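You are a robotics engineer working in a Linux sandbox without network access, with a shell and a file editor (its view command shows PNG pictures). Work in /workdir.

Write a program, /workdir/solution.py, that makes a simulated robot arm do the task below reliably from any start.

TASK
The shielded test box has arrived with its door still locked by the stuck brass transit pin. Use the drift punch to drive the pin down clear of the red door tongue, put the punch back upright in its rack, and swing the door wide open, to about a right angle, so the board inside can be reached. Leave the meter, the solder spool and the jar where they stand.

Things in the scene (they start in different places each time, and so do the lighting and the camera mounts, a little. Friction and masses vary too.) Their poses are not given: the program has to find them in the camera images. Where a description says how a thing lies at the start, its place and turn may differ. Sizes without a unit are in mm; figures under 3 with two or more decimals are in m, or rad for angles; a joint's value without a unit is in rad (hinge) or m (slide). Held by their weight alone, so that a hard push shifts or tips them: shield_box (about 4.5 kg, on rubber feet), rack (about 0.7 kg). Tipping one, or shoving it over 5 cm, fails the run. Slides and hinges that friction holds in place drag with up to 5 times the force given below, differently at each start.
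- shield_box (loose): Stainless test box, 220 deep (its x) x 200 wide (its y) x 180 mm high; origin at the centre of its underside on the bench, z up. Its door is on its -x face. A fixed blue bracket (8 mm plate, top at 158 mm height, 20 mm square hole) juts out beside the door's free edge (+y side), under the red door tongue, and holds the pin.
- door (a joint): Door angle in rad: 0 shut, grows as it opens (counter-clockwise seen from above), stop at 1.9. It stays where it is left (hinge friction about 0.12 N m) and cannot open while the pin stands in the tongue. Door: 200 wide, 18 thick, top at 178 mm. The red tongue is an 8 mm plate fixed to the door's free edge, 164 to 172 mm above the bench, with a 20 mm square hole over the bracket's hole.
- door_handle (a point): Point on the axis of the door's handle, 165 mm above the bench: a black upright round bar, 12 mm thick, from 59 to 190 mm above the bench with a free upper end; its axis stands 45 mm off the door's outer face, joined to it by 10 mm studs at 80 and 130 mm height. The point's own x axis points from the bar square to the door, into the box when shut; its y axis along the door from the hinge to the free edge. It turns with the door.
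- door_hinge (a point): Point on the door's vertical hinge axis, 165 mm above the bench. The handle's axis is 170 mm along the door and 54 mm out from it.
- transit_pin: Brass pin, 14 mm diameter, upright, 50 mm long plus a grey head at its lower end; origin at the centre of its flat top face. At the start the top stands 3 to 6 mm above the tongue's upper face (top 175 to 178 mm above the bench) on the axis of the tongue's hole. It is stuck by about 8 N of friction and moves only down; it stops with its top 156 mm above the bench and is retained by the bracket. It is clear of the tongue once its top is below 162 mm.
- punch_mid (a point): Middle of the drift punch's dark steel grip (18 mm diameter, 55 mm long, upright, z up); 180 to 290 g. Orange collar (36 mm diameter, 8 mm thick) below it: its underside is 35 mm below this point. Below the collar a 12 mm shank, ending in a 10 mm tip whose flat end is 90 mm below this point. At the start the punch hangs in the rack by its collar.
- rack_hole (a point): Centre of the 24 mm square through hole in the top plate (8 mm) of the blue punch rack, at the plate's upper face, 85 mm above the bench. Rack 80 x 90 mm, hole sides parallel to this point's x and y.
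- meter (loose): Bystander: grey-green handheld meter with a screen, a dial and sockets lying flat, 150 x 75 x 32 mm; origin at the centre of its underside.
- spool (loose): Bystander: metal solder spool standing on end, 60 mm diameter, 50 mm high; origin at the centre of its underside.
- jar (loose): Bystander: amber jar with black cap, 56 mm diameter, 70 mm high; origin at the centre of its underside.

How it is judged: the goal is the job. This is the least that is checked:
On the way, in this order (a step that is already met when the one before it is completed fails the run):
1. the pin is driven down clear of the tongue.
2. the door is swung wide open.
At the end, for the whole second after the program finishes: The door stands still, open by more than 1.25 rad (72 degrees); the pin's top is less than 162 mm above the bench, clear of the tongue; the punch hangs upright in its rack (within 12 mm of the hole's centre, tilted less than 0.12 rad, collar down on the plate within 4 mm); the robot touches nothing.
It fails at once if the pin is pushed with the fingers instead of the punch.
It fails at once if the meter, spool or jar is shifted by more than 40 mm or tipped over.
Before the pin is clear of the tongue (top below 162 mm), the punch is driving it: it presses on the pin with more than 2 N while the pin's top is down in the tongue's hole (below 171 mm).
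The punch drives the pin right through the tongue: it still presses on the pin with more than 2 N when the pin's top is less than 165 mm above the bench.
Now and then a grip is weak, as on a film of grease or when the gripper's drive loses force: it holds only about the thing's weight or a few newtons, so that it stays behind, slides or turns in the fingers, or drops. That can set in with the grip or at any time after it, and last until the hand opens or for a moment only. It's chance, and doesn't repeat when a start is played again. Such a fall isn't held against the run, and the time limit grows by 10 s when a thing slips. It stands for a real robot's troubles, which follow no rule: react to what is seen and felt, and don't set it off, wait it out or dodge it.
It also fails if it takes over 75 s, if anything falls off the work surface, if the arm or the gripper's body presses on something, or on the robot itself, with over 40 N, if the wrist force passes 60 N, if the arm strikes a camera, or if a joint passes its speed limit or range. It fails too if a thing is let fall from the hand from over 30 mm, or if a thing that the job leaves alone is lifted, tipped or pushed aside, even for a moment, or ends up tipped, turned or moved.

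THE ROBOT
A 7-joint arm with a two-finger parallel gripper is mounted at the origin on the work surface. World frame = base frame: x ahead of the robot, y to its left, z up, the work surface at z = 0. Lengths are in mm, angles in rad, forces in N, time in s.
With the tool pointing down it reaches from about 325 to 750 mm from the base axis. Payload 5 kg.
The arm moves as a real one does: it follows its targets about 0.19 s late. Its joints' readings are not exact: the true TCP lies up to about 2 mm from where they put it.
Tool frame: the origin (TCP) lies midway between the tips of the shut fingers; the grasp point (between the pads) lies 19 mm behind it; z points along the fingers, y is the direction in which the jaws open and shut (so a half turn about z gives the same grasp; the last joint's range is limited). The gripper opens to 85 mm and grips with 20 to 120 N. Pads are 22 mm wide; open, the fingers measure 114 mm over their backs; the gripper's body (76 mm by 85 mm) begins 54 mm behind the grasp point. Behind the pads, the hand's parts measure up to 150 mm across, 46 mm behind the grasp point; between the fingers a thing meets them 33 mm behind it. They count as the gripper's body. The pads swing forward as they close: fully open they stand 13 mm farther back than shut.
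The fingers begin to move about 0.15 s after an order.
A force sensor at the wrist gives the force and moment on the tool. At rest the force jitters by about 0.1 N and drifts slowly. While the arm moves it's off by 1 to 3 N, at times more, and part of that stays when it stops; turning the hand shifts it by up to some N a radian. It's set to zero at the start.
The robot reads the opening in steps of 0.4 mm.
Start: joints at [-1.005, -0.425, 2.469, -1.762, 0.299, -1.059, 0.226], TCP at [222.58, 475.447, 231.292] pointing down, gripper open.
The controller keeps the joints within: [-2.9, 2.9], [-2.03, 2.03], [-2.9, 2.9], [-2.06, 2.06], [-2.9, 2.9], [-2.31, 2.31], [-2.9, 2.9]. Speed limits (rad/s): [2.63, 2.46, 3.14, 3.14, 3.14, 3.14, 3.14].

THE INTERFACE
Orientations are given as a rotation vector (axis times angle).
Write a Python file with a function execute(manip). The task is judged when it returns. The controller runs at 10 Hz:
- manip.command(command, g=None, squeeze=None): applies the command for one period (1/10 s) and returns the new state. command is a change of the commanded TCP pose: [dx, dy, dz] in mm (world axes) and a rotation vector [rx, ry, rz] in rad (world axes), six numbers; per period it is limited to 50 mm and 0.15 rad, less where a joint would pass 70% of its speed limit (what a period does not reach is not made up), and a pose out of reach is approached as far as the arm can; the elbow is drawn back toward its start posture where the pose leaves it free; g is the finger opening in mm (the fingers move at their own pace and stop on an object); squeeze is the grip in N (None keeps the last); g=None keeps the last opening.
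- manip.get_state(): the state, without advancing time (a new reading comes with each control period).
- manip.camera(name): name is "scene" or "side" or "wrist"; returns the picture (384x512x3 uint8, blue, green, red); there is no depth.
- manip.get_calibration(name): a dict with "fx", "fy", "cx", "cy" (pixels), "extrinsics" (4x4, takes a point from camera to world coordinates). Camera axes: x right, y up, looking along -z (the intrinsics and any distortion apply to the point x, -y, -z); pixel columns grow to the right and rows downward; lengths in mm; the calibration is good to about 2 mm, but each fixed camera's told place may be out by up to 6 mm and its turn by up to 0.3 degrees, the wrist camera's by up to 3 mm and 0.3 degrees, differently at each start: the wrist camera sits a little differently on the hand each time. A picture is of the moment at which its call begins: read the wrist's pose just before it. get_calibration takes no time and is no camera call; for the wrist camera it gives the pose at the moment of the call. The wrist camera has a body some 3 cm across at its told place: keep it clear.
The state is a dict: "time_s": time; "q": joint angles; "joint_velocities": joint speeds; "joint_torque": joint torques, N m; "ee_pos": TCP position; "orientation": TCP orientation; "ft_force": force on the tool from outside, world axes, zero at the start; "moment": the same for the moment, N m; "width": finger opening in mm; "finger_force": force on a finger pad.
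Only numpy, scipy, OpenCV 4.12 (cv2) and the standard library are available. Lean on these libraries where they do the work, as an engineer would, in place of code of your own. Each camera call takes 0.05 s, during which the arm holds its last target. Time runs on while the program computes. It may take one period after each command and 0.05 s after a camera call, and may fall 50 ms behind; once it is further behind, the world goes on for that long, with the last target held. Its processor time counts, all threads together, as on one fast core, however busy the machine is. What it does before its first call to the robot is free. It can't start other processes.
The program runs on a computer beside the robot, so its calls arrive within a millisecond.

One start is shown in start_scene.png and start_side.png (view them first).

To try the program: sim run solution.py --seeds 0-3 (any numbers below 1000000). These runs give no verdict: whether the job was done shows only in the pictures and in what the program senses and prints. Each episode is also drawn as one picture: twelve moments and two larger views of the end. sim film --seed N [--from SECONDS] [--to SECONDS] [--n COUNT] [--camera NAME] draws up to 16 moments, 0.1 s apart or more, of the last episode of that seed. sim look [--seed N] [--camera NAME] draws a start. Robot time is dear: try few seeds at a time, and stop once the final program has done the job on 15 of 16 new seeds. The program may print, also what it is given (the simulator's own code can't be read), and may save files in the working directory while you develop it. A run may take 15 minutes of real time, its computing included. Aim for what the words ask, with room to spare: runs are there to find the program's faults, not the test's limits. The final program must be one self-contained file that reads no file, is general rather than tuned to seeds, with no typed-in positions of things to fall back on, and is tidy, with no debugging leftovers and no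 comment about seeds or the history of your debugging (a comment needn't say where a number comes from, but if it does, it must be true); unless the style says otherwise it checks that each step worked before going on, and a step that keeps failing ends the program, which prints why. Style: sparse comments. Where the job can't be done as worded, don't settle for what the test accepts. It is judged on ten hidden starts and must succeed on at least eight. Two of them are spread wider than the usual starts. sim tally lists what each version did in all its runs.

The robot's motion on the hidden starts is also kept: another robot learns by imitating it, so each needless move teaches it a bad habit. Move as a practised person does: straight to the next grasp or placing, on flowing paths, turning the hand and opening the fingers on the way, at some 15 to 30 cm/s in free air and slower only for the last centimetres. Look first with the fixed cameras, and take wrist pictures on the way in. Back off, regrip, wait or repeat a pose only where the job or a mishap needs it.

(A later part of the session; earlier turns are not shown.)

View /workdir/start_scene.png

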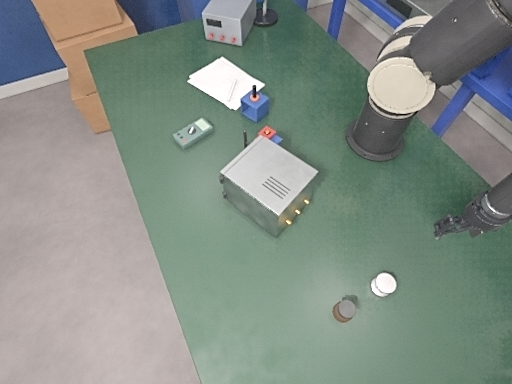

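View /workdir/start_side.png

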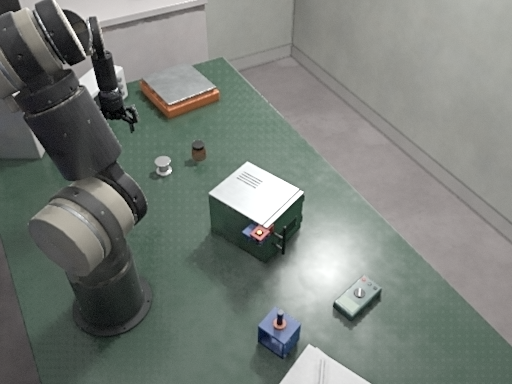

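```bash
cd /workdir && cat -n solution.py | sed -n 1,560p
```

```bash
cd /workdir && cat -n solution.py | sed -n 560,1100p
```

```text
     1	"""Drive the transit pin down with the punch, rack the punch, swing the door open.
     2	
     3	A hand pose is (x, y, z, yaw, lean): the grasp point, the heading of the camera's side of the
     4	hand, and the lean of the wrist toward that side, about the jaws' axis. Units: mm, rad, N, s.
     5	"""
     6	import cv2
     7	import numpy as np
     8	from scipy import optimize
     9	from scipy.spatial.transform import Rotation
    10	
    11	cv2.setNumThreads(1)
    12	X, Y, Z = np.eye(3)
    13	UP = np.eye(5)[2]
    14	
    15	SHOULDER_Z, WRIST_TO_GRASP = 363.0, 354.0
    16	GRASP_TO_TCP = 19.0
    17	FINGERTIP_ROW = 230
    18	# Centres and half sizes, from the grasp point: pads, linkage, body, camera, wrist.
    19	HAND_BOXES = np.array([[[0, 0, 0], [11, 34, 19]], [[0, 0, -50], [20, 68, 25]],
    20	                       [[0, 0, -170], [40, 43, 116]], [[66, 0, -123], [18, 18, 18]],
    21	                       [[0, 0, -354], [100, 130, 100]]], float)
    22	
    23	# The box's parts, in its own axes from the pin.
    24	HINGE = np.array([0.0, -225.0])
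    25	HANDLE = np.array([-54.0, -55.0])
    26	LID = np.array([[-9.0, -225.0], [231.0, -25.0]])
    27	LID_Z, TONGUE_Z, BRACKET_Z, HANDLE_TOP_Z = 180.0, 172.0, 158.0, 190.0
    28	PIN_HOVER_Z, PIN_CLEAR_Z, PIN_DRIVEN_Z = 182.0, 162.0, 158.5
    29	HANDLE_GRIP_Z = 171.0
    30	DOOR_OPEN = np.pi / 2
    31	
    32	# The punch, along its axis from the collar's upper face.
    33	PUNCH_TOP, PUNCH_GRIP, PUNCH_TIP = 54.5, 27.0, -63.0
    34	COLLAR_RADIUS, GRIP_RADIUS = 18.0, 9.0
    35	LYING_TILT = np.pi / 2 + np.arctan((COLLAR_RADIUS - GRIP_RADIUS) / PUNCH_TOP)
    36	RACK_Z, COLLAR_Z = 85.0, 93.0
    37	RACK_HOVER_Z, SEATED_TIP_Z = RACK_Z + 12, COLLAR_Z + PUNCH_TIP
    38	METER_Z = 32.0
    39	
    40	TRAVEL_Z = 255.0
    41	CARRY_Z = HANDLE_TOP_Z + 18 + PUNCH_GRIP - PUNCH_TIP
    42	PUNCH_OPENING, HANDLE_OPENING = 42.0, 34.0
    43	# In the light grip the punch slides before the wrist is overloaded.
    44	SQUEEZE, FIRM_SQUEEZE = 25.0, 80.0
    45	MISHAPS_ALLOWED = 5
    46	
    47	
    48	class Failed(Exception):
    49	    """The job cannot go on."""
    50	
    51	
    52	class Mishap(Exception):
    53	    """A step went wrong and is worth another try."""
    54	
    55	
    56	def turn(axis, angle):
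    57	    cross = np.cross(np.eye(3), axis)
    58	    angle = np.asarray(angle)[..., None, None]
    59	    return np.eye(3) + np.sin(angle) * cross + (1 - np.cos(angle)) * (cross @ cross)
    60	
    61	
    62	def turn2(angle):
    63	    return turn(Z, angle)[..., :2, :2]
    64	
    65	
    66	def wrap(angle):
    67	    return (angle + np.pi) % (2 * np.pi) - np.pi
    68	
    69	
    70	def stack(*parts):
    71	    return np.stack(np.broadcast_arrays(*parts), -1)
    72	
    73	
    74	def hand_axes(pose):
    75	    return turn(Z, pose[..., 3]) @ turn(Y, pose[..., 4]) * [1, -1, -1]
    76	
    77	
    78	def at_height(xy, z):
    79	    xy = np.asarray(xy, float)
    80	    return np.concatenate([xy, np.full(xy.shape[:-1] + (1,), z)], -1)
    81	
    82	
    83	def lattice(*ranges):
    84	    return np.stack(np.meshgrid(*ranges, indexing="ij"), -1).reshape(-1, len(ranges))
    85	
    86	
    87	def span(half, step):
    88	    count = round(half / step)
    89	    return np.arange(-count, count + 1) * float(step)
    90	
    91	
    92	def unit(v):
    93	    return v / np.maximum(np.linalg.norm(v, axis=-1, keepdims=True), 1e-9)
    94	
    95	
    96	def ring(radius, count=24):
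    97	    return radius * turn2(np.linspace(0, 2 * np.pi, count, endpoint=False))[:, :, 0]
    98	
    99	
   100	def rectangle(low, high, count):
   101	    """Points along a rectangle's sides (-x, +x, +y, -y) and their outward normals."""
   102	    (x0, y0), (x1, y1) = low, high
   103	    sides = [((x0, y0), (x0, y1)), ((x1, y0), (x1, y1)), ((x0, y1), (x1, y1)), ((x0, y0), (x1, y0))]
   104	    points = np.vstack([np.linspace(a, b, count + 2)[1:-1] for a, b in sides])
   105	    return points, np.repeat([[-1.0, 0], [1, 0], [0, 1], [0, -1]], count, axis=0)
   106	
   107	
   108	# ---------------------------------------------------------------- seeing
   109	
   110	class View:
   111	    def __init__(self, picture, calibration):
   112	        self.calibration = calibration
   113	        frame = np.asarray(calibration["extrinsics"], float)
   114	        self.axes, self.eye = frame[:3, :3], frame[:3, 3]
   115	        picture = picture.astype(np.float32)
   116	        b, g, r = cv2.split(picture)
   117	        self.tone = np.sqrt(picture + 4)
   118	        self.pale = np.log(np.minimum(np.minimum(b, g), r) + 10)
   119	        self.red = np.clip(((r - np.maximum(g, b)) / (r + 15) - 0.06) / 0.12, 0, 1)
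   120	        self.blue = np.clip(((b - np.maximum(g, r)) / (b + 15) - 0.04) / 0.1, 0, 1)
   121	
   122	    def project(self, points):
   123	        c = self.calibration
   124	        p = (points - self.eye).astype(np.float32) @ self.axes.astype(np.float32)
   125	        depth = np.maximum(-p[..., 2], 1)
   126	        return np.stack([c["cx"] + c["fx"] * p[..., 0] / depth,
   127	                         c["cy"] - c["fy"] * p[..., 1] / depth], -1).astype(np.float32)
   128	
   129	    def sample(self, layer, points):
   130	        return cv2.remap(layer, self.project(points), None, cv2.INTER_LINEAR,
   131	                         borderMode=cv2.BORDER_REPLICATE if layer is self.tone else cv2.BORDER_CONSTANT)
   132	
   133	    def contrast(self, points, normals):
   134	        """Mean edge strength along each candidate outline."""
   135	        pixel = np.linalg.norm(points[0, 0] - self.eye) / self.calibration["fx"]
   136	        step = (self.sample(self.tone, points + 0.8 * pixel * normals)
   137	                - self.sample(self.tone, points - 0.8 * pixel * normals))
   138	        return (np.einsum("ijk,ijk->ij", step, step) ** 0.25).mean(1)
   139	
   140	    def red_match(self, inside, outside, shifts):
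   141	        scores = (self.sample(self.red, inside + shifts[:, None]).mean(1)
   142	                  - self.sample(self.red, outside + shifts[:, None]).mean(1))
   143	        best = scores > scores.max() - 0.03
   144	        return shifts[best].mean(0), scores.max()
   145	
   146	    def locate(self, inside, outside, points, normals, reach):
   147	        """Level shift that puts a red part's model on its picture, or None."""
   148	        shift, match = self.red_match(inside, outside, lattice(span(reach, 2), span(reach, 2), [0]))
   149	        if match < 0.4:
   150	            return None
   151	        for half, step in ((4.2, 0.6), (0.6, 0.15)):
   152	            shifts = shift + lattice(span(half, step), span(half, step), [0])
   153	            shift = shifts[self.contrast(points + shifts[:, None], normals).argmax()]
   154	        return shift
   155	
   156	    def clear_of_fingers(self, point):
   157	        u, v = self.project(point)
   158	        return 35 < u < 477 and 35 < v < FINGERTIP_ROW - 15
   159	
   160	
   161	def punch_arcs(axis, toward_eye, arcs):
   162	    """Points and normals of the near sides of circles (height, radius, half angle, count)."""
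   163	    front = unit(np.cross(np.cross(axis, toward_eye), axis))
   164	    side = np.cross(axis, front)
   165	    points, normals = [], []
   166	    for height, radius, half, count in arcs:
   167	        angles = np.linspace(-half, half, count)[:, None]
   168	        out = np.cos(angles) * front + np.sin(angles) * side
   169	        points.append(height * axis + radius * out)
   170	        normals.append(out)
   171	    return np.vstack(points), np.vstack(normals)
   172	
   173	
   174	COLLAR_FACE = [(0, 14, 1.2, 10)]
   175	COLLAR_SURROUND = [(-8, 23, 1.2, 10)]
   176	COLLAR_EDGES = [(0, 17.5, 1.3, 14), (-8, 17.5, 1.3, 14)]
   177	GRIP_FOOT_EDGE = [(0, 8.7, 1.0, 10)]
   178	GRIP_TOP_EDGE = [(PUNCH_TOP, 8.5, 3.0, 20)]
   179	
   180	
   181	def sight_collar(view, xy, reach, gripped=False, z=COLLAR_Z):
   182	    """The collar of the punch as it hangs in the rack, or None."""
   183	    collar = at_height(xy, z)
   184	    parts = [COLLAR_FACE, COLLAR_SURROUND, COLLAR_EDGES + GRIP_FOOT_EDGE + GRIP_TOP_EDGE]
   185	    if not gripped:
   186	        parts = [part + [(0, radius, 2.3, 20)] for part, radius in zip(parts, (14, 24, 17.5))]
   187	    (inside, _), (outside, _), (points, normals) = (punch_arcs(Z, view.eye - collar, part) for part in parts)
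   188	    shift = view.locate(collar + inside, collar + outside, collar + points, normals, reach)
   189	    return None if shift is None else collar + shift
   190	
   191	
   192	class Grip:
   193	    """The punch in the hand's axes; slip is how far it has slid up and turned between the pads."""
   194	
   195	    def __init__(self, view, collar, axis, camera_offset):
   196	        self.from_rack = axis[2] > 0.9
   197	        self.hand, self.hand_axes, self.collar = view.hand, view.hand_axes, collar
   198	        self.seen_collar, self.axis = (collar - camera_offset - view.hand) @ view.hand_axes, axis @ view.hand_axes
   199	        self.zero = self.best_fit(view, lattice(span(3, 0.25), span(0.1, 0.005)))[0]
   200	        self.slip = np.zeros(2)
   201	
   202	    def tip(self):
   203	        collar = (self.collar - self.hand) @ self.hand_axes
   204	        return turn(Y, self.slip[1]) @ (collar + (PUNCH_TIP + self.slip[0]) * self.axis)
   205	
   206	    def upright_lean(self):
   207	        return np.arctan2(-self.axis[0], -self.axis[2]) + self.slip[1]
   208	
   209	    def best_fit(self, view, slips):
   210	        toward_eye = (view.eye - view.hand) @ view.hand_axes - self.seen_collar
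   211	        axes = turn(Y, -slips[:, 1]) @ view.hand_axes.T
   212	        collars = self.seen_collar + slips[:, :1, None] * self.axis
   213	
   214	        def placed(arcs):
   215	            points, normals = punch_arcs(self.axis, toward_eye, arcs)
   216	            return view.hand + (collars + points) @ axes, normals @ axes
   217	
   218	        scores = (view.contrast(*placed([(PUNCH_TOP, 8.5, 1.9, 16)])) + view.contrast(*placed(GRIP_FOOT_EDGE))
   219	                  + 0.5 * view.contrast(*placed(COLLAR_EDGES[:1]))
   220	                  + 2 * view.sample(view.red, placed([(0, 14, 0.7, 8)])[0]).mean(1)
   221	                  - 0.15 * view.sample(view.tone, placed([(4, GRIP_RADIUS, 0.8, 4)])[0])[..., 2].mean(1)
   222	                  - abs(slips[:, 1]))
   223	        return slips[scores.argmax()], scores.max()
   224	
   225	    def has_slipped(self, view):
   226	        """A slanted grip on a punch that was lying down hides the edges this needs."""
   227	        if not self.from_rack:
   228	            return False
   229	        nearby = lattice(span(1.75, 0.25), span(0.03, 0.005))
   230	        rough = self.best_fit(view, lattice(np.arange(-36, 12, 0.8), span(0.45, 0.018)))[0]
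   231	        fit, score = self.best_fit(view, rough + nearby)
   232	        if score < self.best_fit(view, self.zero + self.slip + nearby)[1] + 0.2:
   233	            return False
   234	        self.slip = fit - self.zero
   235	        return True
   236	
   237	
   238	def lying_axis(heading):
   239	    return turn(Z, heading) @ turn(Y, LYING_TILT) @ Z
   240	
   241	
   242	def sight_lying_punch(view, collar):
   243	    """Collar and heading of the grip's end for a punch that lies on its side, or None."""
   244	    shift, match = view.red_match(collar + at_height(np.vstack([ring(3, 6), ring(9, 12), ring(15, 16)]), 0),
   245	                                  collar + at_height(ring(30), 0), lattice(span(45, 3), span(45, 3), [0]))
   246	    if match < 0.12:
   247	        return None
   248	    collar = collar + shift
   249	    ray = unit(collar - view.eye)
   250	    heights = np.r_[np.linspace(8, 52, 8), -2, -6, np.linspace(-20, -45, 4), -54, -60][:, None]
   251	    radii = np.repeat([GRIP_RADIUS, COLLAR_RADIUS, 6, 5], [8, 2, 4, 2])[:, None]
   252	
   253	    def fit(heading, centres):
   254	        axis = lying_axis(heading)
   255	        side = unit(np.cross(axis, ray))
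   256	        ends, _ = punch_arcs(axis, -ray, [(0, COLLAR_RADIUS, 1.1, 8), (-8, COLLAR_RADIUS, 1.1, 8),
   257	                                          (PUNCH_TOP, GRIP_RADIUS, 1.0, 5), (PUNCH_TIP, 5, 0.8, 3)])
   258	        points = np.vstack([heights * axis + radii * side, heights * axis - radii * side, ends])
   259	        normals = np.repeat([side, axis], [2 * len(heights), len(ends)], axis=0)
   260	        band, _ = punch_arcs(axis, -ray, [(-4, COLLAR_RADIUS, 1.2, 8)])
   261	        scores = (view.contrast(centres[:, None] + points, normals)
   262	                  + 0.5 * view.sample(view.red, centres[:, None] + band).mean(1))
   263	        return scores.max(), heading, centres[scores.argmax()]
   264	
   265	    heading = 0.0
   266	    for turns, steps in ((span(np.pi, 0.06), span(9, 1.5)), (span(0.06, 0.015), span(2, 0.4))):
   267	        centres = collar + lattice(steps, steps, [0])
   268	        _, heading, collar = max((fit(h, centres) for h in heading + turns), key=lambda f: f[0])
   269	    return collar, heading
   270	
   271	
   272	def tongue_patches():
   273	    inside = np.vstack([rectangle((-h, -h), (h, h), 5)[0] for h in (13, 18)])
   274	    outside = np.vstack([rectangle((-26, -25), (26, 25), 7)[0][:21], ring(4, 8)])
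   275	    return inside, outside
   276	
   277	
   278	def sight_tongue(view, xy, yaw, reach):
   279	    hole = at_height(xy, TONGUE_Z)
   280	    rim, rim_normals = rectangle((-21, -25), (21, 20), 10)
   281	    gap, gap_normals = rectangle((-10, -10), (10, 10), 8)
   282	    inside, outside, points, normals = (
   283	        at_height(p @ turn2(yaw).T, 0) for p in
   284	        (*tongue_patches(), np.vstack([rim[:30], gap]), np.vstack([rim_normals[:30], gap_normals])))
   285	    shift = view.locate(hole + inside, hole + outside, hole + points, normals, reach)
   286	    return None if shift is None else hole + shift
   287	
   288	
   289	CELL = 4.0
   290	BENCH = np.stack(np.meshgrid(np.arange(100, 900, CELL), np.arange(-700, 700, CELL), indexing="ij"), -1)
   291	
   292	
   293	def blur(plan, size):
   294	    return cv2.GaussianBlur(plan, (0, 0), size / CELL)
   295	
   296	
   297	def spots(plan, size):
   298	    return np.maximum(blur(plan, size) - blur(plan, 3 * size), 0)
   299	
   300	
   301	def find_red_on_blue(views, red_z, blue_z, size, name):
   302	    """Where both fixed cameras see a red spot at one height beside blue at another."""
   303	    score = 1.0
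   304	    for view in views:
   305	        red = view.sample(view.red, at_height(BENCH, red_z))
   306	        blue = view.sample(view.blue, at_height(BENCH, blue_z))
   307	        score = score * spots(red, size) * np.sqrt(blur(blue, 32) + 1e-3)
   308	    if score.max() < 5e-4:
   309	        raise Failed(f"the fixed cameras do not show the {name}")
   310	    return BENCH[np.unravel_index(score.argmax(), score.shape)]
   311	
   312	
   313	def fit_lid(view, pin):
   314	    """Score and (pin x, pin y, box yaw) from the outline of the box's pale top."""
   315	    points, normals = rectangle(*LID, 20)
   316	
   317	    def score(poses, width):
   318	        axes = turn2(-poses[:, 2])
   319	        inner, outer = (view.sample(view.pale, at_height((points + w * normals) @ axes + poses[:, None, :2], LID_Z))
   320	                        for w in (-width, width))
   321	        return np.tanh(2 * (inner - outer)).mean(1)
   322	
   323	    poses = lattice(pin[0] + span(8, 4), pin[1] + span(8, 4), span(np.pi, 0.04))
   324	    start = poses[score(poses, 7).argmax()]
   325	    simplex = start + np.vstack([np.zeros(3), np.diag([3, 3, 0.02])])
   326	    fit = optimize.minimize(lambda p: -score(p[None], 2.5)[0] - score(p[None], 5)[0], start, method="Nelder-Mead",
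   327	                            options={"initial_simplex": simplex, "xatol": 0.1, "fatol": 1e-3})
   328	    return -fit.fun / 2, fit.x
   329	
   330	
   331	def find_box(views):
   332	    pin = find_red_on_blue(views, TONGUE_Z, BRACKET_Z, 16, "door tongue")
   333	    fits = [fit_lid(view, pin) for view in views]
   334	    score, best = max(fits, key=lambda fit: fit[0])
   335	    if score < 0.3:
   336	        raise Failed("the fixed cameras do not show the box's outline")
   337	    box = np.mean([pose for _, pose in fits if abs(pose[2] - best[2]) < 0.02], axis=0)
   338	    return box[:2], box[2]
   339	
   340	
   341	class Survey:
   342	    """Least squares over all sightings for the landmarks' places and the wrist camera's offset.
   343	
   344	    The last four unknowns are that offset in the hand's axes and an error of height.
   345	    """
   346	    SLOTS = {"pin": 0, "rack": 2, "punch": 4, "gripped": 6}
   347	    UNKNOWNS = np.eye(12)
   348	
   349	    def __init__(self, pin, rack):
   350	        self.equations = {"camera": [(self.UNKNOWNS[8:] / 1.7, np.zeros(4))]}
   351	        self.restart("pin", pin)
   352	        self.restart("rack", rack)
   353	
   354	    def __getitem__(self, name):
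   355	        return self.columns(name) @ self.solution
   356	
   357	    def columns(self, name):
   358	        return self.UNKNOWNS[self.SLOTS[name]:][:2].copy()
   359	
   360	    def sightings(self, name):
   361	        return len(self.equations[name]) - 1
   362	
   363	    def offset(self, axes):
   364	        return np.c_[axes, Z] @ self.solution[8:]
   365	
   366	    def restart(self, name, xy):
   367	        self.equations[name] = []
   368	        self.add(name, self.columns(name), xy, 6.0)
   369	
   370	    def add(self, name, rows, values, error):
   371	        self.equations[name].append((rows / error, values / error))
   372	        rows, values = zip(*sum(self.equations.values(), []))
   373	        self.solution = np.linalg.lstsq(np.vstack(rows), np.hstack(values), rcond=None)[0]
   374	
   375	    def sighted(self, name, point, view):
   376	        if point is None:
   377	            return
   378	        ray = point - view.eye
   379	        rows = self.columns(name)
   380	        rows[:, 8:] = -np.c_[np.eye(2), -ray[:2] / ray[2]] @ np.c_[view.hand_axes, Z]
   381	        self.add(name, rows, point[:2], np.hypot(0.5 * (np.linalg.norm(ray) / 200) ** 2, view.smear))
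   382	
   383	    def gripped(self, point, view):
   384	        """The gripped collar lies midway between the jaws."""
   385	        self.restart("gripped", point[:2])
   386	        self.sighted("gripped", point, view)
   387	        jaws = view.hand_axes[:2, 1]
   388	        self.add("gripped", jaws @ self.columns("gripped"), jaws @ view.hand[:2], 0.2)
   389	
   390	
   391	# ---------------------------------------------------------------- choosing the hand's yaw and lean
   392	
   393	def wrist_point(pose):
   394	    """The wrist's centre, from the shoulder."""
   395	    return pose[..., :3] - WRIST_TO_GRASP * hand_axes(pose)[..., 2] - SHOULDER_Z * Z
   396	
   397	
   398	def bulge(start, end):
   399	    """Bow of a move that straightens the hand in a wide turn and keeps the elbow from folding up."""
   400	    middle, bow = (start + end) / 2, np.zeros(5)
   401	    bow[4] = -middle[4] * np.clip(abs(end[3] - start[3]) - 1.5, 0, 1)
   402	    wrist = wrist_point(middle + bow)
   403	    lack = np.sqrt(max(555.0 ** 2 - wrist[2] ** 2, 0)) - np.linalg.norm(wrist[:2])
   404	    bow[:2] = unit(wrist[:2]) * np.clip(lack, 0, 0.2 * np.linalg.norm(wrist_point(end) - wrist_point(start)))
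   405	    return bow
   406	
   407	
   408	def strain(*poses):
   409	    """Cost of nearing the limits of the base, elbow and last joint; the angles are fits to recorded motion."""
   410	    worst = 0.0
   411	    for pose in poses:
   412	        x, y, height = wrist_point(pose).T
   413	        radius, bearing = np.hypot(x, y), np.arctan2(y, x)
   414	        reach, twist = np.hypot(radius, height), pose[..., 3] - bearing
   415	        base = bearing - 2.37 - 0.00194 * (radius - 600) + 0.0004 * height - 0.02 * twist
   416	        elbow = -1.96 + 0.0029 * (reach - 500) - 0.0003 * height - 0.03 * twist
   417	        excess = [-2.79 - base, 0.003 * (-285 - y), -1.96 - elbow, 0.007 * (reach - 765), 0.5 * (abs(twist + 0.2) - 2.45)]
   418	        worst = np.maximum(worst, np.maximum(excess, 0))
   419	    return 30 * worst.sum(0)
   420	
   421	
   422	def crowding(poses, obstacles):
   423	    """Cost of the hand coming within 15 mm of the obstacle points."""
   424	    local = (obstacles - poses[:, None, :3]) @ hand_axes(poses)
   425	    gap = np.min([(abs(local - centre) - half).max(2).min(1) for centre, half in HAND_BOXES], axis=0)
   426	    return 0.3 * np.maximum(15 - gap, 0)
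   427	
   428	
   429	# ---------------------------------------------------------------- moving
   430	
   431	class Stroke:
   432	    """A change of pose with eased ends; strokes that overlap in time add up to a rounded path."""
   433	
   434	    def __init__(self, change, speed=280.0, ramp=0.45, bow=0.0):
   435	        self.change, self.bow, self.start = change, bow, 0.0
   436	        cruise = max(np.linalg.norm(change[:3]) / speed, np.linalg.norm(change[3:]) / 0.95)
   437	        self.ramp = min(ramp, max(np.sqrt(ramp * cruise), 0.1))
   438	        self.duration = self.ramp + max(cruise, self.ramp)
   439	
   440	    def share(self, t):
   441	        def run(t):
   442	            eased = np.clip(t, 0, self.ramp)
   443	            return (eased - np.sin(np.pi * eased / self.ramp) * self.ramp / np.pi) / 2 + np.maximum(t - self.ramp, 0)
   444	        return (run(t) - run(t - self.duration + self.ramp)) / (self.duration - self.ramp)
   445	
   446	    def time_to(self, distance):
   447	        times = np.linspace(0, self.duration, 30)
   448	        return np.interp(distance, self.share(times) * np.linalg.norm(self.change[:3]), times)
   449	
   450	    def rest(self, now):
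   451	        u = self.share(now - self.start)
   452	        return (1 - u) * (self.change - 4 * u * self.bow)
   453	
   454	
   455	class Arm:
   456	    def __init__(self, manip):
   457	        self.manip = manip
   458	        self.pose = np.zeros(5)
   459	        self.opening = self.squeeze = None
   460	        self.clock = 0.0
   461	        self.read(manip.get_state())
   462	        self.pose = self.measured.copy()
   463	        self.halt()
   464	
   465	    def read(self, state):
   466	        self.state = state
   467	        self.force = np.array(state["ft_force"])
   468	        self.axes = Rotation.from_rotvec(state["orientation"]).as_matrix()
   469	        self.point = state["ee_pos"] - GRASP_TO_TCP * self.axes[:, 2]
   470	        yaw = np.arctan2(self.axes[0, 1], -self.axes[1, 1])
   471	        yaw = self.pose[3] + wrap(yaw - self.pose[3])
   472	        self.measured = np.r_[self.point, yaw, np.arctan2(-self.axes[2, 0], -self.axes[2, 2])]
   473	
   474	    def look(self, name="wrist"):
   475	        calibration = self.manip.get_calibration(name)
   476	        view = View(self.manip.camera(name), calibration)
   477	        view.hand, view.hand_axes = self.point, self.axes
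   478	        view.smear = 0.06 * np.linalg.norm(self.pose[:3] - self.point)  # the lag measures the speed
   479	        self.clock += 0.05
   480	        return view
   481	
   482	    def fingers(self, opening, squeeze=None):
   483	        self.opening, self.squeeze = opening, squeeze
   484	
   485	    def halt(self):
   486	        self.goal, self.strokes = self.pose.copy(), []
   487	
   488	    def back_off(self, change=0.0):
   489	        """Withdraw the target, which leads the arm, to where the arm is."""
   490	        self.goal, self.strokes = np.r_[self.point, self.pose[3:]] + change, []
   491	        self.step()
   492	
   493	    def add(self, stroke, delay=0.0):
   494	        stroke.start = self.clock + delay
   495	        self.strokes.append(stroke)
   496	        self.goal = self.goal + stroke.change
   497	
   498	    def steer(self, goal):
   499	        """Blend in a new goal; coordinates left off its end stay as they are."""
   500	        change = np.r_[goal, self.goal[len(goal):]] - self.goal
   501	        if np.linalg.norm(change) > 0.1:
   502	            self.add(Stroke(change, 100))
   503	
   504	    def hop(self, goal, top, leave, arrive, descent=220.0):
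   505	        """Up, across and down, moving sideways only above the heights leave and arrive."""
   506	        start = self.goal
   507	        top = max(top, start[2], goal[2])
   508	        up, down = Stroke((top - start[2]) * UP, 250, 0.35), Stroke((goal[2] - top) * UP, descent)
   509	        across = Stroke((goal - start) * (1 - UP), bow=bulge(start + up.change, goal - down.change))
   510	        wait = up.time_to(leave - start[2]) if leave > start[2] else 0.0
   511	        early = down.time_to(top - arrive) if top > arrive else 0.0
   512	        self.add(up)
   513	        self.add(across, wait)
   514	        self.add(down, max(wait + across.duration - early, up.duration - up.ramp))
   515	
   516	    def time_left(self):
   517	        return max([s.start + s.duration - self.clock for s in self.strokes], default=0.0)
   518	
   519	    def step(self):
   520	        self.clock += 0.1
   521	        self.strokes = [s for s in self.strokes if s.start + s.duration > self.clock + 1e-6]
   522	        change = self.goal - sum(s.rest(self.clock) for s in self.strokes) - self.pose
   523	        change /= max(1, np.linalg.norm(change[:3]) / 49, np.linalg.norm(change[3:]) / 0.148)
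   524	        before, after = hand_axes(self.pose), hand_axes(self.pose + change)
   525	        shift = change[:3] + GRASP_TO_TCP * (after - before)[:, 2]
   526	        spin = Rotation.from_matrix(after @ before.T).as_rotvec()
   527	        self.pose = self.pose + change
   528	        self.read(self.manip.command(np.r_[shift, spin], g=self.opening, squeeze=self.squeeze))
   529	
   530	    def moving(self, until=0.0):
   531	        """Step through the strokes, yielding the count of periods."""
   532	        count = 0
   533	        while self.time_left() > until:
   534	            self.step()
   535	            count += 1
   536	            yield count
   537	
   538	    def finish(self, until=0.0):
   539	        for _ in self.moving(until):
   540	            pass
   541	
   542	    def settle(self, tolerance, axes=3):
   543	        """Let the arm catch up, and make up for whatever the controller cut off on the way."""
   544	        for count in range(1, 26):
   545	            if np.linalg.norm((self.measured - self.goal)[:axes]) < tolerance:
   546	                return
   547	            if count % 7 == 0:
   548	                goal, self.pose = self.goal, self.measured.copy()
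   549	                self.halt()
   550	                self.add(Stroke(goal - self.pose, 100))
   551	                self.finish()
   552	            self.step()
   553	        raise Failed("the arm does not reach its target")
   554	
   555	    def close(self, squeeze, rise=0.0):
   556	        """Shut the fingers while rising a little; returns how far the thing gripped has come up."""
   557	        self.fingers(0.0, squeeze)
   558	        bite = self.point[2]
   559	        for count in range(12):
   560	            width, z, free = self.state["width"], self.point[2], self.state["finger_force"] < 5
```

```text
   560	            width, z, free = self.state["width"], self.point[2], self.state["finger_force"] < 5
   561	            if count < 3:
   562	                self.goal[2] += rise / 3
   563	            self.step()
   564	            if free:
   565	                bite = (z + self.point[2]) / 2
   566	            if count > 2 and abs(self.state["width"] - width) < 0.5:
   567	                break
   568	        return max(self.point[2] - bite, 0.0)
   569	
   570	    def release(self, opening):
   571	        self.fingers(opening)
   572	        for _ in range(10):
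   573	            if self.state["width"] > opening - 9:
   574	                break
   575	            self.step()
   576	
   577	
   578	# ---------------------------------------------------------------- the job
   579	
   580	class Job:
   581	    def __init__(self, manip):
   582	        self.arm = Arm(manip)
   583	        self.first_views = self.fixed_views()
   584	        pin, self.box_yaw = find_box(self.first_views)
   585	        self.survey = Survey(pin, find_red_on_blue(self.first_views, COLLAR_Z, RACK_Z, 12, "punch"))
   586	        self.punch = "untouched"
   587	        self.grip = None
   588	        self.relays = 0
   589	        self.pin_down = False
   590	        self.door = 0.0
   591	
   592	    def run(self):
   593	        mishaps = 0
   594	        while self.door < DOOR_OPEN - 0.15:
   595	            try:
   596	                self.next_step()
   597	            except Mishap as mishap:
   598	                mishaps += 1
   599	                if mishaps > MISHAPS_ALLOWED:
   600	                    raise Failed(f"too many mishaps, the last: {mishap}") from None
   601	                print("Mishap:", mishap)
   602	
   603	    def next_step(self):
   604	        if self.punch == "lost":
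   605	            self.find_punch()
   606	        elif self.punch == "held":
   607	            self.rack_punch()
   608	        elif not self.pin_down:
   609	            rack_pose, pin_yaw = self.plan_punch()
   610	            self.take_punch(rack_pose)
   611	            slipped = self.carry_to_pin(pin_yaw)
   612	            self.drive_pin(slipped)
   613	        else:
   614	            self.take_handle()
   615	            self.swing_door()
   616	
   617	    # The scene
   618	
   619	    def on_box(self, xy):
   620	        return self.survey["pin"] + xy @ turn2(-self.box_yaw)
   621	
   622	    def on_door(self, xy, angle):
   623	        return self.on_box(HINGE + (xy - HINGE) @ turn2(-angle))
   624	
   625	    def box_points(self):
   626	        walls = self.on_box(rectangle(*LID, 8)[0])
   627	        return np.vstack([*[at_height(walls, z) for z in np.linspace(20, LID_Z, 5)],
   628	                          at_height(self.on_box(lattice(*np.linspace(*LID, 4).T)), LID_Z),
   629	                          at_height(self.on_box(lattice([-21, 0, 21, 50], [-25, 0, 20])), TONGUE_Z),
   630	                          *[at_height(self.on_box(HANDLE), z) for z in np.linspace(60, HANDLE_TOP_Z, 5)]])
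   631	
   632	    def obstacle_points(self):
   633	        """The box, the rack, and wherever both fixed cameras first saw edges at the meter's height."""
   634	        edges = []
   635	        for view in self.first_views:
   636	            plan = view.sample(view.pale, at_height(BENCH, METER_Z))
   637	            edges.append(blur(cv2.morphologyEx(plan, cv2.MORPH_GRADIENT, np.ones((3, 3))), 6))
   638	        clutter = 16 * np.unique(np.round(BENCH[np.minimum(*edges) > 0.22] / 16), axis=0)
   639	        clutter = clutter[np.linalg.norm(clutter - self.arm.point[:2], axis=1) < 250]
   640	        return np.vstack([self.box_points(), at_height(clutter, METER_Z),
   641	                          *[at_height(self.survey["rack"] + ring(52, 12), z) for z in (20, 50, RACK_Z)]])
   642	
   643	    def travel_height(self, xy, low, high):
   644	        """Height above which the hand may move sideways at xy: the nearer the box, the higher."""
   645	        return np.interp(np.linalg.norm(self.box_points()[:, :2] - xy, axis=1).min(), [80, 200], [high, low])
   646	
   647	    def near(self, name, distance):
   648	        return np.linalg.norm(self.arm.point[:2] - self.survey[name]) < distance
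   649	
   650	    def fixed_views(self):
   651	        return [self.arm.look("scene"), self.arm.look("side")]
   652	
   653	    def look_for(self, *names):
   654	        view = self.arm.look()
   655	        for name in names:
   656	            xy, reach = self.survey[name], 6 if self.survey.sightings(name) > 1 else 20
   657	            if view.clear_of_fingers(at_height(xy, TONGUE_Z if name == "pin" else COLLAR_Z)):
   658	                point = sight_tongue(view, xy, self.box_yaw, reach) if name == "pin" else sight_collar(view, xy, reach)
   659	                self.survey.sighted(name, point, view)
   660	        return view
   661	
   662	    # The punch in the hand
   663	
   664	    def note_grip(self, view, collar, axis):
   665	        self.grip = Grip(view, collar, axis, self.survey.offset(view.hand_axes))
   666	        self.punch = "held"
   667	
   668	    def tip(self, pose):
   669	        return pose[:3] + hand_axes(pose) @ self.grip.tip()
   670	
   671	    def tip_over(self, name, z, yaw):
   672	        pose = np.r_[0, 0, 0, yaw, self.grip.upright_lean()]
   673	        return np.r_[at_height(self.survey[name], z) - self.tip(pose), pose[3:]]
   674	
   675	    def punch_tilt(self):
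   676	        return abs(self.grip.upright_lean() - self.arm.measured[4])
   677	
   678	    def check_held(self):
   679	        if self.arm.state["width"] < 1.5 * GRIP_RADIUS:
   680	            self.arm.halt()
   681	            self.punch = "lost"
   682	            raise Mishap("the punch left the fingers")
   683	
   684	    def close_on_punch(self):
   685	        """Rising while closing keeps the pads from pressing the punch onto its support."""
   686	        lifted = self.arm.close(SQUEEZE, rise=2.4)
   687	        if abs(self.arm.state["width"] - 2 * GRIP_RADIUS) > 3:
   688	            self.let_go("the fingers missed the punch's grip")
   689	        return lifted
   690	
   691	    def let_go(self, why):
   692	        self.arm.release(PUNCH_OPENING)
   693	        self.punch = "lost"
   694	        raise Mishap(why)
   695	
   696	    # The steps
   697	
   698	    def plan_punch(self):
   699	        arm = self.arm
   700	        yaw, swing, lean = lattice(np.arange(-1.0, 2.1, 0.2), [-0.8, -0.4, 0, 0.4], np.linspace(0.2, 0.6, 6)).T
   701	        rack = stack(*self.survey["rack"], COLLAR_Z + PUNCH_GRIP, yaw, lean)
   702	        pin = stack(*self.survey["pin"], PIN_DRIVEN_Z - PUNCH_TIP + PUNCH_GRIP, yaw + swing, lean)
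   703	        cost = (strain(rack, rack + 130 * UP, pin) + crowding(rack, self.box_points())
   704	                + 3 * lean + 0.15 * abs(yaw - arm.pose[3]) + 0.3 * abs(swing))
   705	        return rack[cost.argmin()], pin[cost.argmin(), 3]
   706	
   707	    def take_punch(self, pose):
   708	        arm = self.arm
   709	        target = "rack" if self.punch == "untouched" else "punch"
   710	        self.survey.restart("punch", self.survey["rack"])
   711	        arm.fingers(PUNCH_OPENING)
   712	        arm.hop(pose, TRAVEL_Z, 225, self.travel_height(pose[:2], 205, 240), 150)
   713	        for count in arm.moving():
   714	            names = [name for name in ("pin", target) if self.near(name, 170)]
   715	            if names and count % 3 == 0 and arm.time_left() > 0.15:
   716	                self.look_for(*names)
   717	                arm.steer(self.survey[target])
   718	        if not self.survey.sightings(target):
   719	            self.let_go("the wrist camera does not show the punch in its rack")
   720	        arm.settle(3)
   721	        lifted = self.close_on_punch()
   722	        if arm.state["finger_force"] < 0.7 * SQUEEZE:
   723	            arm.release(PUNCH_OPENING)
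   724	            lifted = self.close_on_punch()
   725	        view = arm.look()
   726	        collar = sight_collar(view, self.survey[target], 6, gripped=True, z=COLLAR_Z + lifted)
   727	        if collar is None:
   728	            self.let_go("the punch's collar does not show between the fingers")
   729	        self.survey.gripped(collar, view)
   730	        self.note_grip(view, at_height(self.survey["gripped"], collar[2]), Z)
   731	
   732	    def aim_at_pin(self, yaw):
   733	        slipped = self.grip.has_slipped(self.look_for("pin"))
   734	        self.grip.collar[:2] = self.survey["gripped"]
   735	        self.arm.steer(self.tip_over("pin", PIN_HOVER_Z, yaw))
   736	        return slipped
   737	
   738	    def carry_to_pin(self, yaw):
   739	        """Returns whether the punch slipped on the way."""
   740	        arm = self.arm
   741	        arm.hop(self.tip_over("pin", PIN_HOVER_Z, yaw), CARRY_Z,
   742	                self.travel_height(arm.point[:2], 205, CARRY_Z - 25), CARRY_Z - 6, 100)
   743	        slipped = False
   744	        for count in arm.moving():
   745	            self.check_held()
   746	            if count % 3 == 0 and self.near("pin", 230) and arm.time_left() > 0.15:
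   747	                slipped |= self.aim_at_pin(yaw)
   748	        slipped |= self.aim_at_pin(yaw)
   749	        if not self.survey.sightings("pin"):
   750	            raise Mishap("the wrist camera does not show the tongue")
   751	        arm.settle(1.8, axes=2)
   752	        return slipped
   753	
   754	    def drive_pin(self, slipped):
   755	        """Push to a depth between clear and the pin's stop, slowly if the pin is stiff."""
   756	        arm = self.arm
   757	        unloaded, friction = arm.force[2], 0.0
   758	        for count in range(130):
   759	            self.check_held()
   760	            load, z = arm.force[2] - unloaded, self.tip(arm.measured)[2]
   761	            if load > 48 or (z < PIN_CLEAR_Z and load > max(friction, 8) + 6):
   762	                break
   763	            if (count % 4 == 0 or z < PIN_DRIVEN_Z) and self.grip.has_slipped(arm.look()):
   764	                slipped, z = True, self.tip(arm.measured)[2]
   765	            if z < PIN_DRIVEN_Z or self.punch_tilt() > 0.2:
   766	                break
   767	            if z > PIN_CLEAR_Z:
   768	                friction = max(friction, load)
   769	            speed = min(16, 3 + 1.5 * (z - PIN_DRIVEN_Z))
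   770	            if friction > 18:
   771	                speed = min(speed, 4)
   772	                arm.fingers(0.0, FIRM_SQUEEZE)
   773	            arm.goal[2] -= 0.1 * speed
   774	            arm.step()
   775	        self.pin_down = z < PIN_CLEAR_Z - 1 and load > 3
   776	        if load > 14 or slipped:
   777	            arm.back_off(0.5 * UP)
   778	        if not self.pin_down:
   779	            raise Mishap(f"the push ended with the punch's tip at {z:.0f} mm and {load:.0f} N")
   780	        if (slipped or arm.state["finger_force"] < 0.7 * SQUEEZE) and self.punch_tilt() < 0.1:
   781	            self.regrip_on_pin()
   782	
   783	    def regrip_on_pin(self):
   784	        """Renew a failing grip while the punch stands in the tongue's hole."""
   785	        arm = self.arm
   786	        arm.release(30.0)
   787	        arm.add(Stroke(max(self.grip.slip[0] - 2, 0) * UP))
   788	        self.close_on_punch()
   789	        self.grip.has_slipped(arm.look())
   790	
   791	    def carry_to_rack(self):
   792	        """Returns whether the punch's place in the fingers is in doubt."""
   793	        arm = self.arm
   794	        unsure = not self.grip.from_rack
   795	        poses = np.array([self.tip_over("rack", SEATED_TIP_Z, yaw) for yaw in arm.pose[3] + span(5.6, 0.2)])
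   796	        cost = (strain(poses, poses + 130 * UP) + crowding(poses, self.box_points())
   797	                + 0.5 * np.sqrt(abs(poses[:, 3] - arm.pose[3])))
   798	        if unsure:
   799	            cost += 0.01 * np.maximum(600 - np.linalg.norm(wrist_point(poses), axis=1), 0)
   800	        yaw = poses[cost.argmin(), 3]
   801	        top = self.tip_over("rack", HANDLE_TOP_Z + 18, yaw)[2]
   802	        arm.hop(self.tip_over("rack", RACK_HOVER_Z, yaw), top, top - 15,
   803	                self.travel_height(self.survey["rack"], top - 70, top - 20))
   804	        for count in arm.moving(until=0.15):
   805	            self.check_held()
   806	            if count == 3 and not self.grip.from_rack:
   807	                arm.fingers(0.0, FIRM_SQUEEZE)
   808	            if count % 3 == 0 and self.near("rack", 120) and self.grip.has_slipped(arm.look()):
   809	                unsure = True
   810	                arm.steer(self.tip_over("rack", RACK_HOVER_Z, yaw))
   811	        arm.fingers(0.0, SQUEEZE)
   812	        if np.linalg.norm((arm.measured - arm.goal)[:2]) > (2.5 if unsure else 4):
   813	            arm.finish()
   814	            arm.settle(2.5, axes=2)
   815	        return unsure
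   816	
   817	    def lower_tip(self, z, speed):
   818	        """Returns False if the punch lands on something first."""
   819	        arm = self.arm
   820	        unloaded = arm.force[2]
   821	        arm.add(Stroke((z - self.tip(arm.goal)[2]) * UP, speed))
   822	        for _ in arm.moving():
   823	            self.check_held()
   824	            if arm.force[2] - unloaded > 6:
   825	                arm.back_off(UP)
   826	                return False
   827	        return True
   828	
   829	    def feel_for_hole(self):
   830	        arm = self.arm
   831	        arm.finish()
   832	        hover = arm.goal.copy()
   833	        for offset in (0, 7, -7, 14, -14):
   834	            arm.steer(hover + offset * np.r_[turn2(hover[3])[:, 0], 0, 0, 0])
   835	            arm.finish()
   836	            if self.lower_tip(RACK_Z - 10, 20):
   837	                return
   838	        raise Failed("the punch does not enter the rack's hole")
   839	
   840	    def rack_punch(self):
   841	        arm = self.arm
   842	        if self.carry_to_rack():
   843	            self.feel_for_hole()
   844	            self.lower_tip(SEATED_TIP_Z + 12, 80)
   845	            self.lower_tip(SEATED_TIP_Z + 1, 15)
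   846	        else:
   847	            self.lower_tip(SEATED_TIP_Z + 1.2, 100)
   848	        arm.settle(2)
   849	        if self.tip(arm.measured)[2] > SEATED_TIP_Z + 25:
   850	            raise Mishap("the punch stuck on its way into the rack")
   851	        arm.release(HANDLE_OPENING)
   852	        if not self.punch_in_rack([arm.look()]):
   853	            self.let_go("the punch does not show in its rack")
   854	        self.punch = "racked"
   855	
   856	    def punch_in_rack(self, views):
   857	        collars = [sight_collar(view, self.survey["rack"], 12, gripped=True) for view in views]
   858	        return any(collar is not None and np.linalg.norm(collar[:2] - self.survey["rack"]) < 11 for collar in collars)
   859	
   860	    def take_handle(self):
   861	        arm = self.arm
   862	        yaw, lean = lattice(arm.pose[3] + span(3.0, 0.2), span(0.6, 0.1)).T
   863	        poses = [stack(*self.on_door(HANDLE, angle), HANDLE_GRIP_Z, yaw + angle - self.door, lean)
   864	                 for angle in np.linspace(self.door, DOOR_OPEN, 6)]
   865	        cost = strain(poses[0] + 65 * UP, *poses) + abs(lean) + 0.3 * abs(yaw - arm.pose[3])
   866	        arm.fingers(HANDLE_OPENING)
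   867	        arm.hop(poses[0][cost.argmin()], 235, self.travel_height(arm.point[:2], 190, 222), 225, 120)
   868	        for count in arm.moving():
   869	            if self.door == 0 and count % 3 == 0 and self.near("pin", 170) and arm.time_left() > 0.15:
   870	                self.look_for("pin")
   871	                arm.steer(self.on_door(HANDLE, 0))
   872	        arm.settle(3)
   873	
   874	    def swing_door(self):
   875	        """Grip the handle and turn with it about the hinge, yielding to forces across the arc."""
   876	        arm = self.arm
   877	        unloaded, (yaw, lean), start = arm.force, arm.goal[3:], self.door
   878	        arm.close(SQUEEZE)
   879	        swing = Stroke(np.r_[0, 0, 0, DOOR_OPEN - start, 0], ramp=0.7)
   880	        give, blocked = np.zeros(3), False
   881	        for t in np.arange(0.1, swing.duration + 0.25, 0.1):
   882	            load = arm.force - unloaded
   883	            blocked = np.linalg.norm(load[:2]) > 28
   884	            if blocked or arm.state["width"] < 7:
   885	                arm.back_off()
   886	                break
   887	            out = at_height(unit(arm.point[:2] - self.on_box(HINGE)), 0)
   888	            give += 0.02 * (load @ out) * out + 0.015 * load[2] * Z
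   889	            turned = swing.change[3] * swing.share(t)
   890	            arm.goal = np.r_[at_height(self.on_door(HANDLE, start + turned), HANDLE_GRIP_Z) + give, yaw + turned, lean]
   891	            arm.step()
   892	        arm.release(HANDLE_OPENING)
   893	        arm.add(Stroke(65 * UP))
   894	        arm.finish()
   895	        self.door = self.door_angle()
   896	        if blocked and self.door < 0.06:
   897	            self.pin_down = False
   898	            raise Mishap("the door is still locked")
   899	        if self.door < DOOR_OPEN - 0.15:
   900	            raise Mishap(f"the door stayed at {self.door:.2f} rad")
   901	
   902	    def door_angle(self):
   903	        """Where on its arc the cameras see the red tongue."""
   904	        angles = np.arange(0, 1.9, 0.005)
   905	        inside, outside = (at_height(self.on_door(patch, angles), TONGUE_Z) for patch in tongue_patches())
   906	        shifts = [view.red_match(inside[0], outside[0], lattice(span(14, 1), span(14, 1), [0]))[0]
   907	                  for view in self.first_views] + [-self.survey.offset(self.arm.axes)]
   908	        score = sum(view.sample(view.red, inside + shift).mean(1) - view.sample(view.red, outside + shift).mean(1)
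   909	                    for view, shift in zip([*self.fixed_views(), self.arm.look()], shifts))
   910	        if score.max() < 0.25:
   911	            raise Failed("no camera shows the door's tongue")
   912	        return angles[score > 0.95 * score.max()].mean()
   913	
   914	    # A dropped punch
   915	
   916	    def find_punch(self):
   917	        arm = self.arm
   918	        arm.fingers(PUNCH_OPENING)
   919	        arm.add(Stroke(max(TRAVEL_Z - arm.goal[2], 0) * UP))
   920	        arm.finish()
   921	        arm.settle(5)
   922	        wrist, views = arm.look(), self.fixed_views()
   923	        in_rack = at_height(self.survey["rack"] + ring(14), COLLAR_Z)
   924	        around = at_height(self.survey["rack"] + ring(28), COLLAR_Z)
   925	        matches = [view.red_match(in_rack, around, lattice(span(12, 2), span(12, 2), [0]))[1] for view in (wrist, *views)]
   926	        if max(matches) > 0.55:
   927	            self.punch = "racked"
   928	            return
   929	        fresh = [view.red * (cv2.dilate(first.red, np.ones((3, 3))) < 0.3) for view, first in zip(views, self.first_views)]
   930	        best, collar = 0.04, None
   931	        on_lid = (abs((BENCH - self.survey["pin"]) @ turn2(self.box_yaw) - LID.mean(0)) < np.ptp(LID, axis=0) / 2).all(-1)
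   932	        within_reach = abs(np.linalg.norm(BENCH, axis=-1) - 530) < 270
   933	        for floor, area in ((0, ~on_lid), (LID_Z, on_lid)):
   934	            plane = at_height(BENCH, floor + COLLAR_RADIUS)
   935	            score = sum(spots(view.sample(red, plane), 10) for view, red in zip(views, fresh))
   936	            score = score * (1 + 10 * spots(wrist.sample(wrist.red, plane), 10)) * area * within_reach
   937	            if score.max() > best:
   938	                best, collar = score.max(), plane[np.unravel_index(score.argmax(), score.shape)]
   939	        if collar is None:
   940	            raise Mishap("the dropped punch is nowhere to be seen")
   941	        self.pick_up(*self.watch_punch(collar))
   942	
   943	    def watch_punch(self, collar):
   944	        """Look down on the lying punch until it has stopped rolling."""
   945	        arm = self.arm
   946	        yaw, lean = lattice(arm.pose[3] + span(2.4, 0.3), span(0.4, 0.2)).T
   947	        poses = stack(*collar[:2], max(TRAVEL_Z, collar[2] + 100), yaw, lean)
   948	        cost = strain(poses) + 0.3 * abs(yaw - arm.pose[3]) + abs(lean)
   949	        arm.hop(poses[cost.argmin()], TRAVEL_Z, 225, 225)
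   950	        arm.finish()
   951	        last = None
   952	        for _ in range(25):
   953	            arm.step()
   954	            arm.step()
   955	            view = arm.look()
   956	            view.eye = view.eye + self.survey.offset(arm.axes)
   957	            seen = sight_lying_punch(view, collar)
   958	            if seen is None:
   959	                break
   960	            collar, heading = seen
   961	            if last and np.linalg.norm(collar - last[0]) < 1.5 and abs(wrap(heading - last[1])) < 0.04:
   962	                return seen
   963	            last = seen
   964	        raise Mishap("the dropped punch does not lie where it was seen")
   965	
   966	    def lying_grips(self, collar, heading, slants):
   967	        """Poses that grip the lying punch with the wrist slanted toward its top, and their upright leans."""
   968	        point = collar + (PUNCH_GRIP + 3) * lying_axis(heading)
   969	        nearest = np.round((self.arm.pose[3] - heading) / np.pi)
   970	        half_turns, slant = lattice(nearest + span(1, 1), slants).T
   971	        sign = np.cos(np.pi * half_turns)
   972	        poses = stack(*point[:2], collar[2] + 7, heading + np.pi * half_turns, sign * slant)
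   973	        return poses, sign * (slant - LYING_TILT)
   974	
   975	    def racking_grips(self, places):
   976	        """For each place (collar, heading), the best grip from which the punch can be racked, and its cost."""
   977	        arm = self.arm
   978	        poses, leans = (np.concatenate(part) for part in zip(*(self.lying_grips(*p, [0.9, 1.05]) for p in places)))
   979	        cost = (strain(poses, poses + 200 * UP) + crowding(poses, self.obstacle_points())
   980	                + 0.1 * abs(poses[:, 3] - arm.pose[3]) + abs(leans))
   981	        kinds, kind = np.unique(leans.round(3), return_inverse=True)
   982	        lean, yaw = lattice(kinds, span(3.0, 0.2)).T
   983	        racked = stack(*self.survey["rack"], COLLAR_Z + PUNCH_GRIP, yaw, lean)
   984	        racking = strain(racked, racked + 130 * UP) + crowding(racked, self.box_points())
   985	        cost = (cost + racking.reshape(len(kinds), -1).min(1)[kind]).reshape(len(places), -1)
   986	        return poses.reshape(*cost.shape, 5)[np.arange(len(places)), cost.argmin(1)], cost.min(1)
   987	
   988	    def pick_up(self, collar, heading):
   989	        """Grip the lying punch aslant so that it can be stood up; if the arm cannot, re-lay it first."""
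   990	        (pose,), (cost,) = self.racking_grips([(collar, heading)])
   991	        if cost > 3 + 1.5 * self.relays:
   992	            self.relays += 1
   993	            if self.relays > 2:
   994	                raise Failed("the dropped punch will not lie so that it can be stood up")
   995	            self.relay(collar, heading)
   996	            return
   997	        self.grip_lying(pose)
   998	        jaws = self.arm.axes[:, 1]
   999	        self.note_grip(self.arm.look(), collar - jaws * ((collar - self.arm.point) @ jaws), lying_axis(heading))
  1000	
  1001	    def grip_lying(self, pose):
  1002	        arm = self.arm
  1003	        arm.hop(pose + 35 * UP, TRAVEL_Z, 225, max(TRAVEL_Z - 10, pose[2] + 60))
  1004	        arm.finish()
  1005	        arm.settle(3, axes=2)
  1006	        unloaded = arm.force
  1007	        arm.add(Stroke(-35 * UP, 30))
  1008	        for _ in arm.moving():
  1009	            if np.linalg.norm(arm.force - unloaded) > 6:
  1010	                arm.back_off(5 * UP)
  1011	                raise Mishap("something is in the way of the dropped punch")
  1012	        arm.settle(2)
  1013	        self.close_on_punch()
  1014	
  1015	    def relay(self, collar, heading):
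  1016	        arm = self.arm
  1017	        obstacles = self.obstacle_points()
  1018	        changes = lattice(span(120, 60), span(120, 60), [0], span(3.0, 0.6), [0])
  1019	        grips, _ = self.lying_grips(collar, heading, span(0.9, 0.3))
  1020	        pivot = grips[0, :3]
  1021	        places = [(pivot + c[:3] + turn(Z, c[3]) @ (collar - pivot), heading + c[3]) for c in changes]
  1022	        gaps = np.array([np.linalg.norm(obstacles - place, axis=1).min() for place, _ in places])
  1023	        cost = self.racking_grips(places)[1] + 0.1 * np.maximum(80 - gaps, 0) + abs(changes) @ [0.003, 0.003, 0, 0.2, 0]
  1024	        if collar[2] > LID_Z:
  1025	            cost += abs(changes[:, :2]).sum(1)
  1026	        grip, change = lattice(np.arange(len(grips)), cost.argsort()[:60]).T
  1027	        starts, ends = grips[grip], grips[grip] + changes[change]
  1028	        cost = (cost[change] + strain(starts, ends) + crowding(starts, obstacles) + crowding(ends, obstacles)
  1029	                + 0.1 * abs(starts[:, 3] - arm.pose[3]) + 0.5 * abs(starts[:, 4]))
  1030	        if cost.min() > 14:
  1031	            raise Failed("the dropped punch lies where the hand cannot get at it")
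  1032	        start, end = starts[cost.argmin()], ends[cost.argmin()]
  1033	        self.grip_lying(start)
  1034	        hemmed_in = np.linalg.norm(obstacles[:, None, :2] - np.linspace(start, end, 4)[:, :2], axis=2).min() < 150
  1035	        top = max(TRAVEL_Z if hemmed_in else 0, start[2] + 50)
  1036	        arm.hop(end + 2 * UP, top, top - 10, top - 10, 180)
  1037	        for _ in arm.moving():
  1038	            self.check_held()
  1039	        arm.settle(2)
  1040	        arm.release(PUNCH_OPENING)
  1041	
  1042	
  1043	def execute(manip):
  1044	    try:
  1045	        Job(manip).run()
  1046	    except Failed as failure:
  1047	        print("Stopped:", failure)
```

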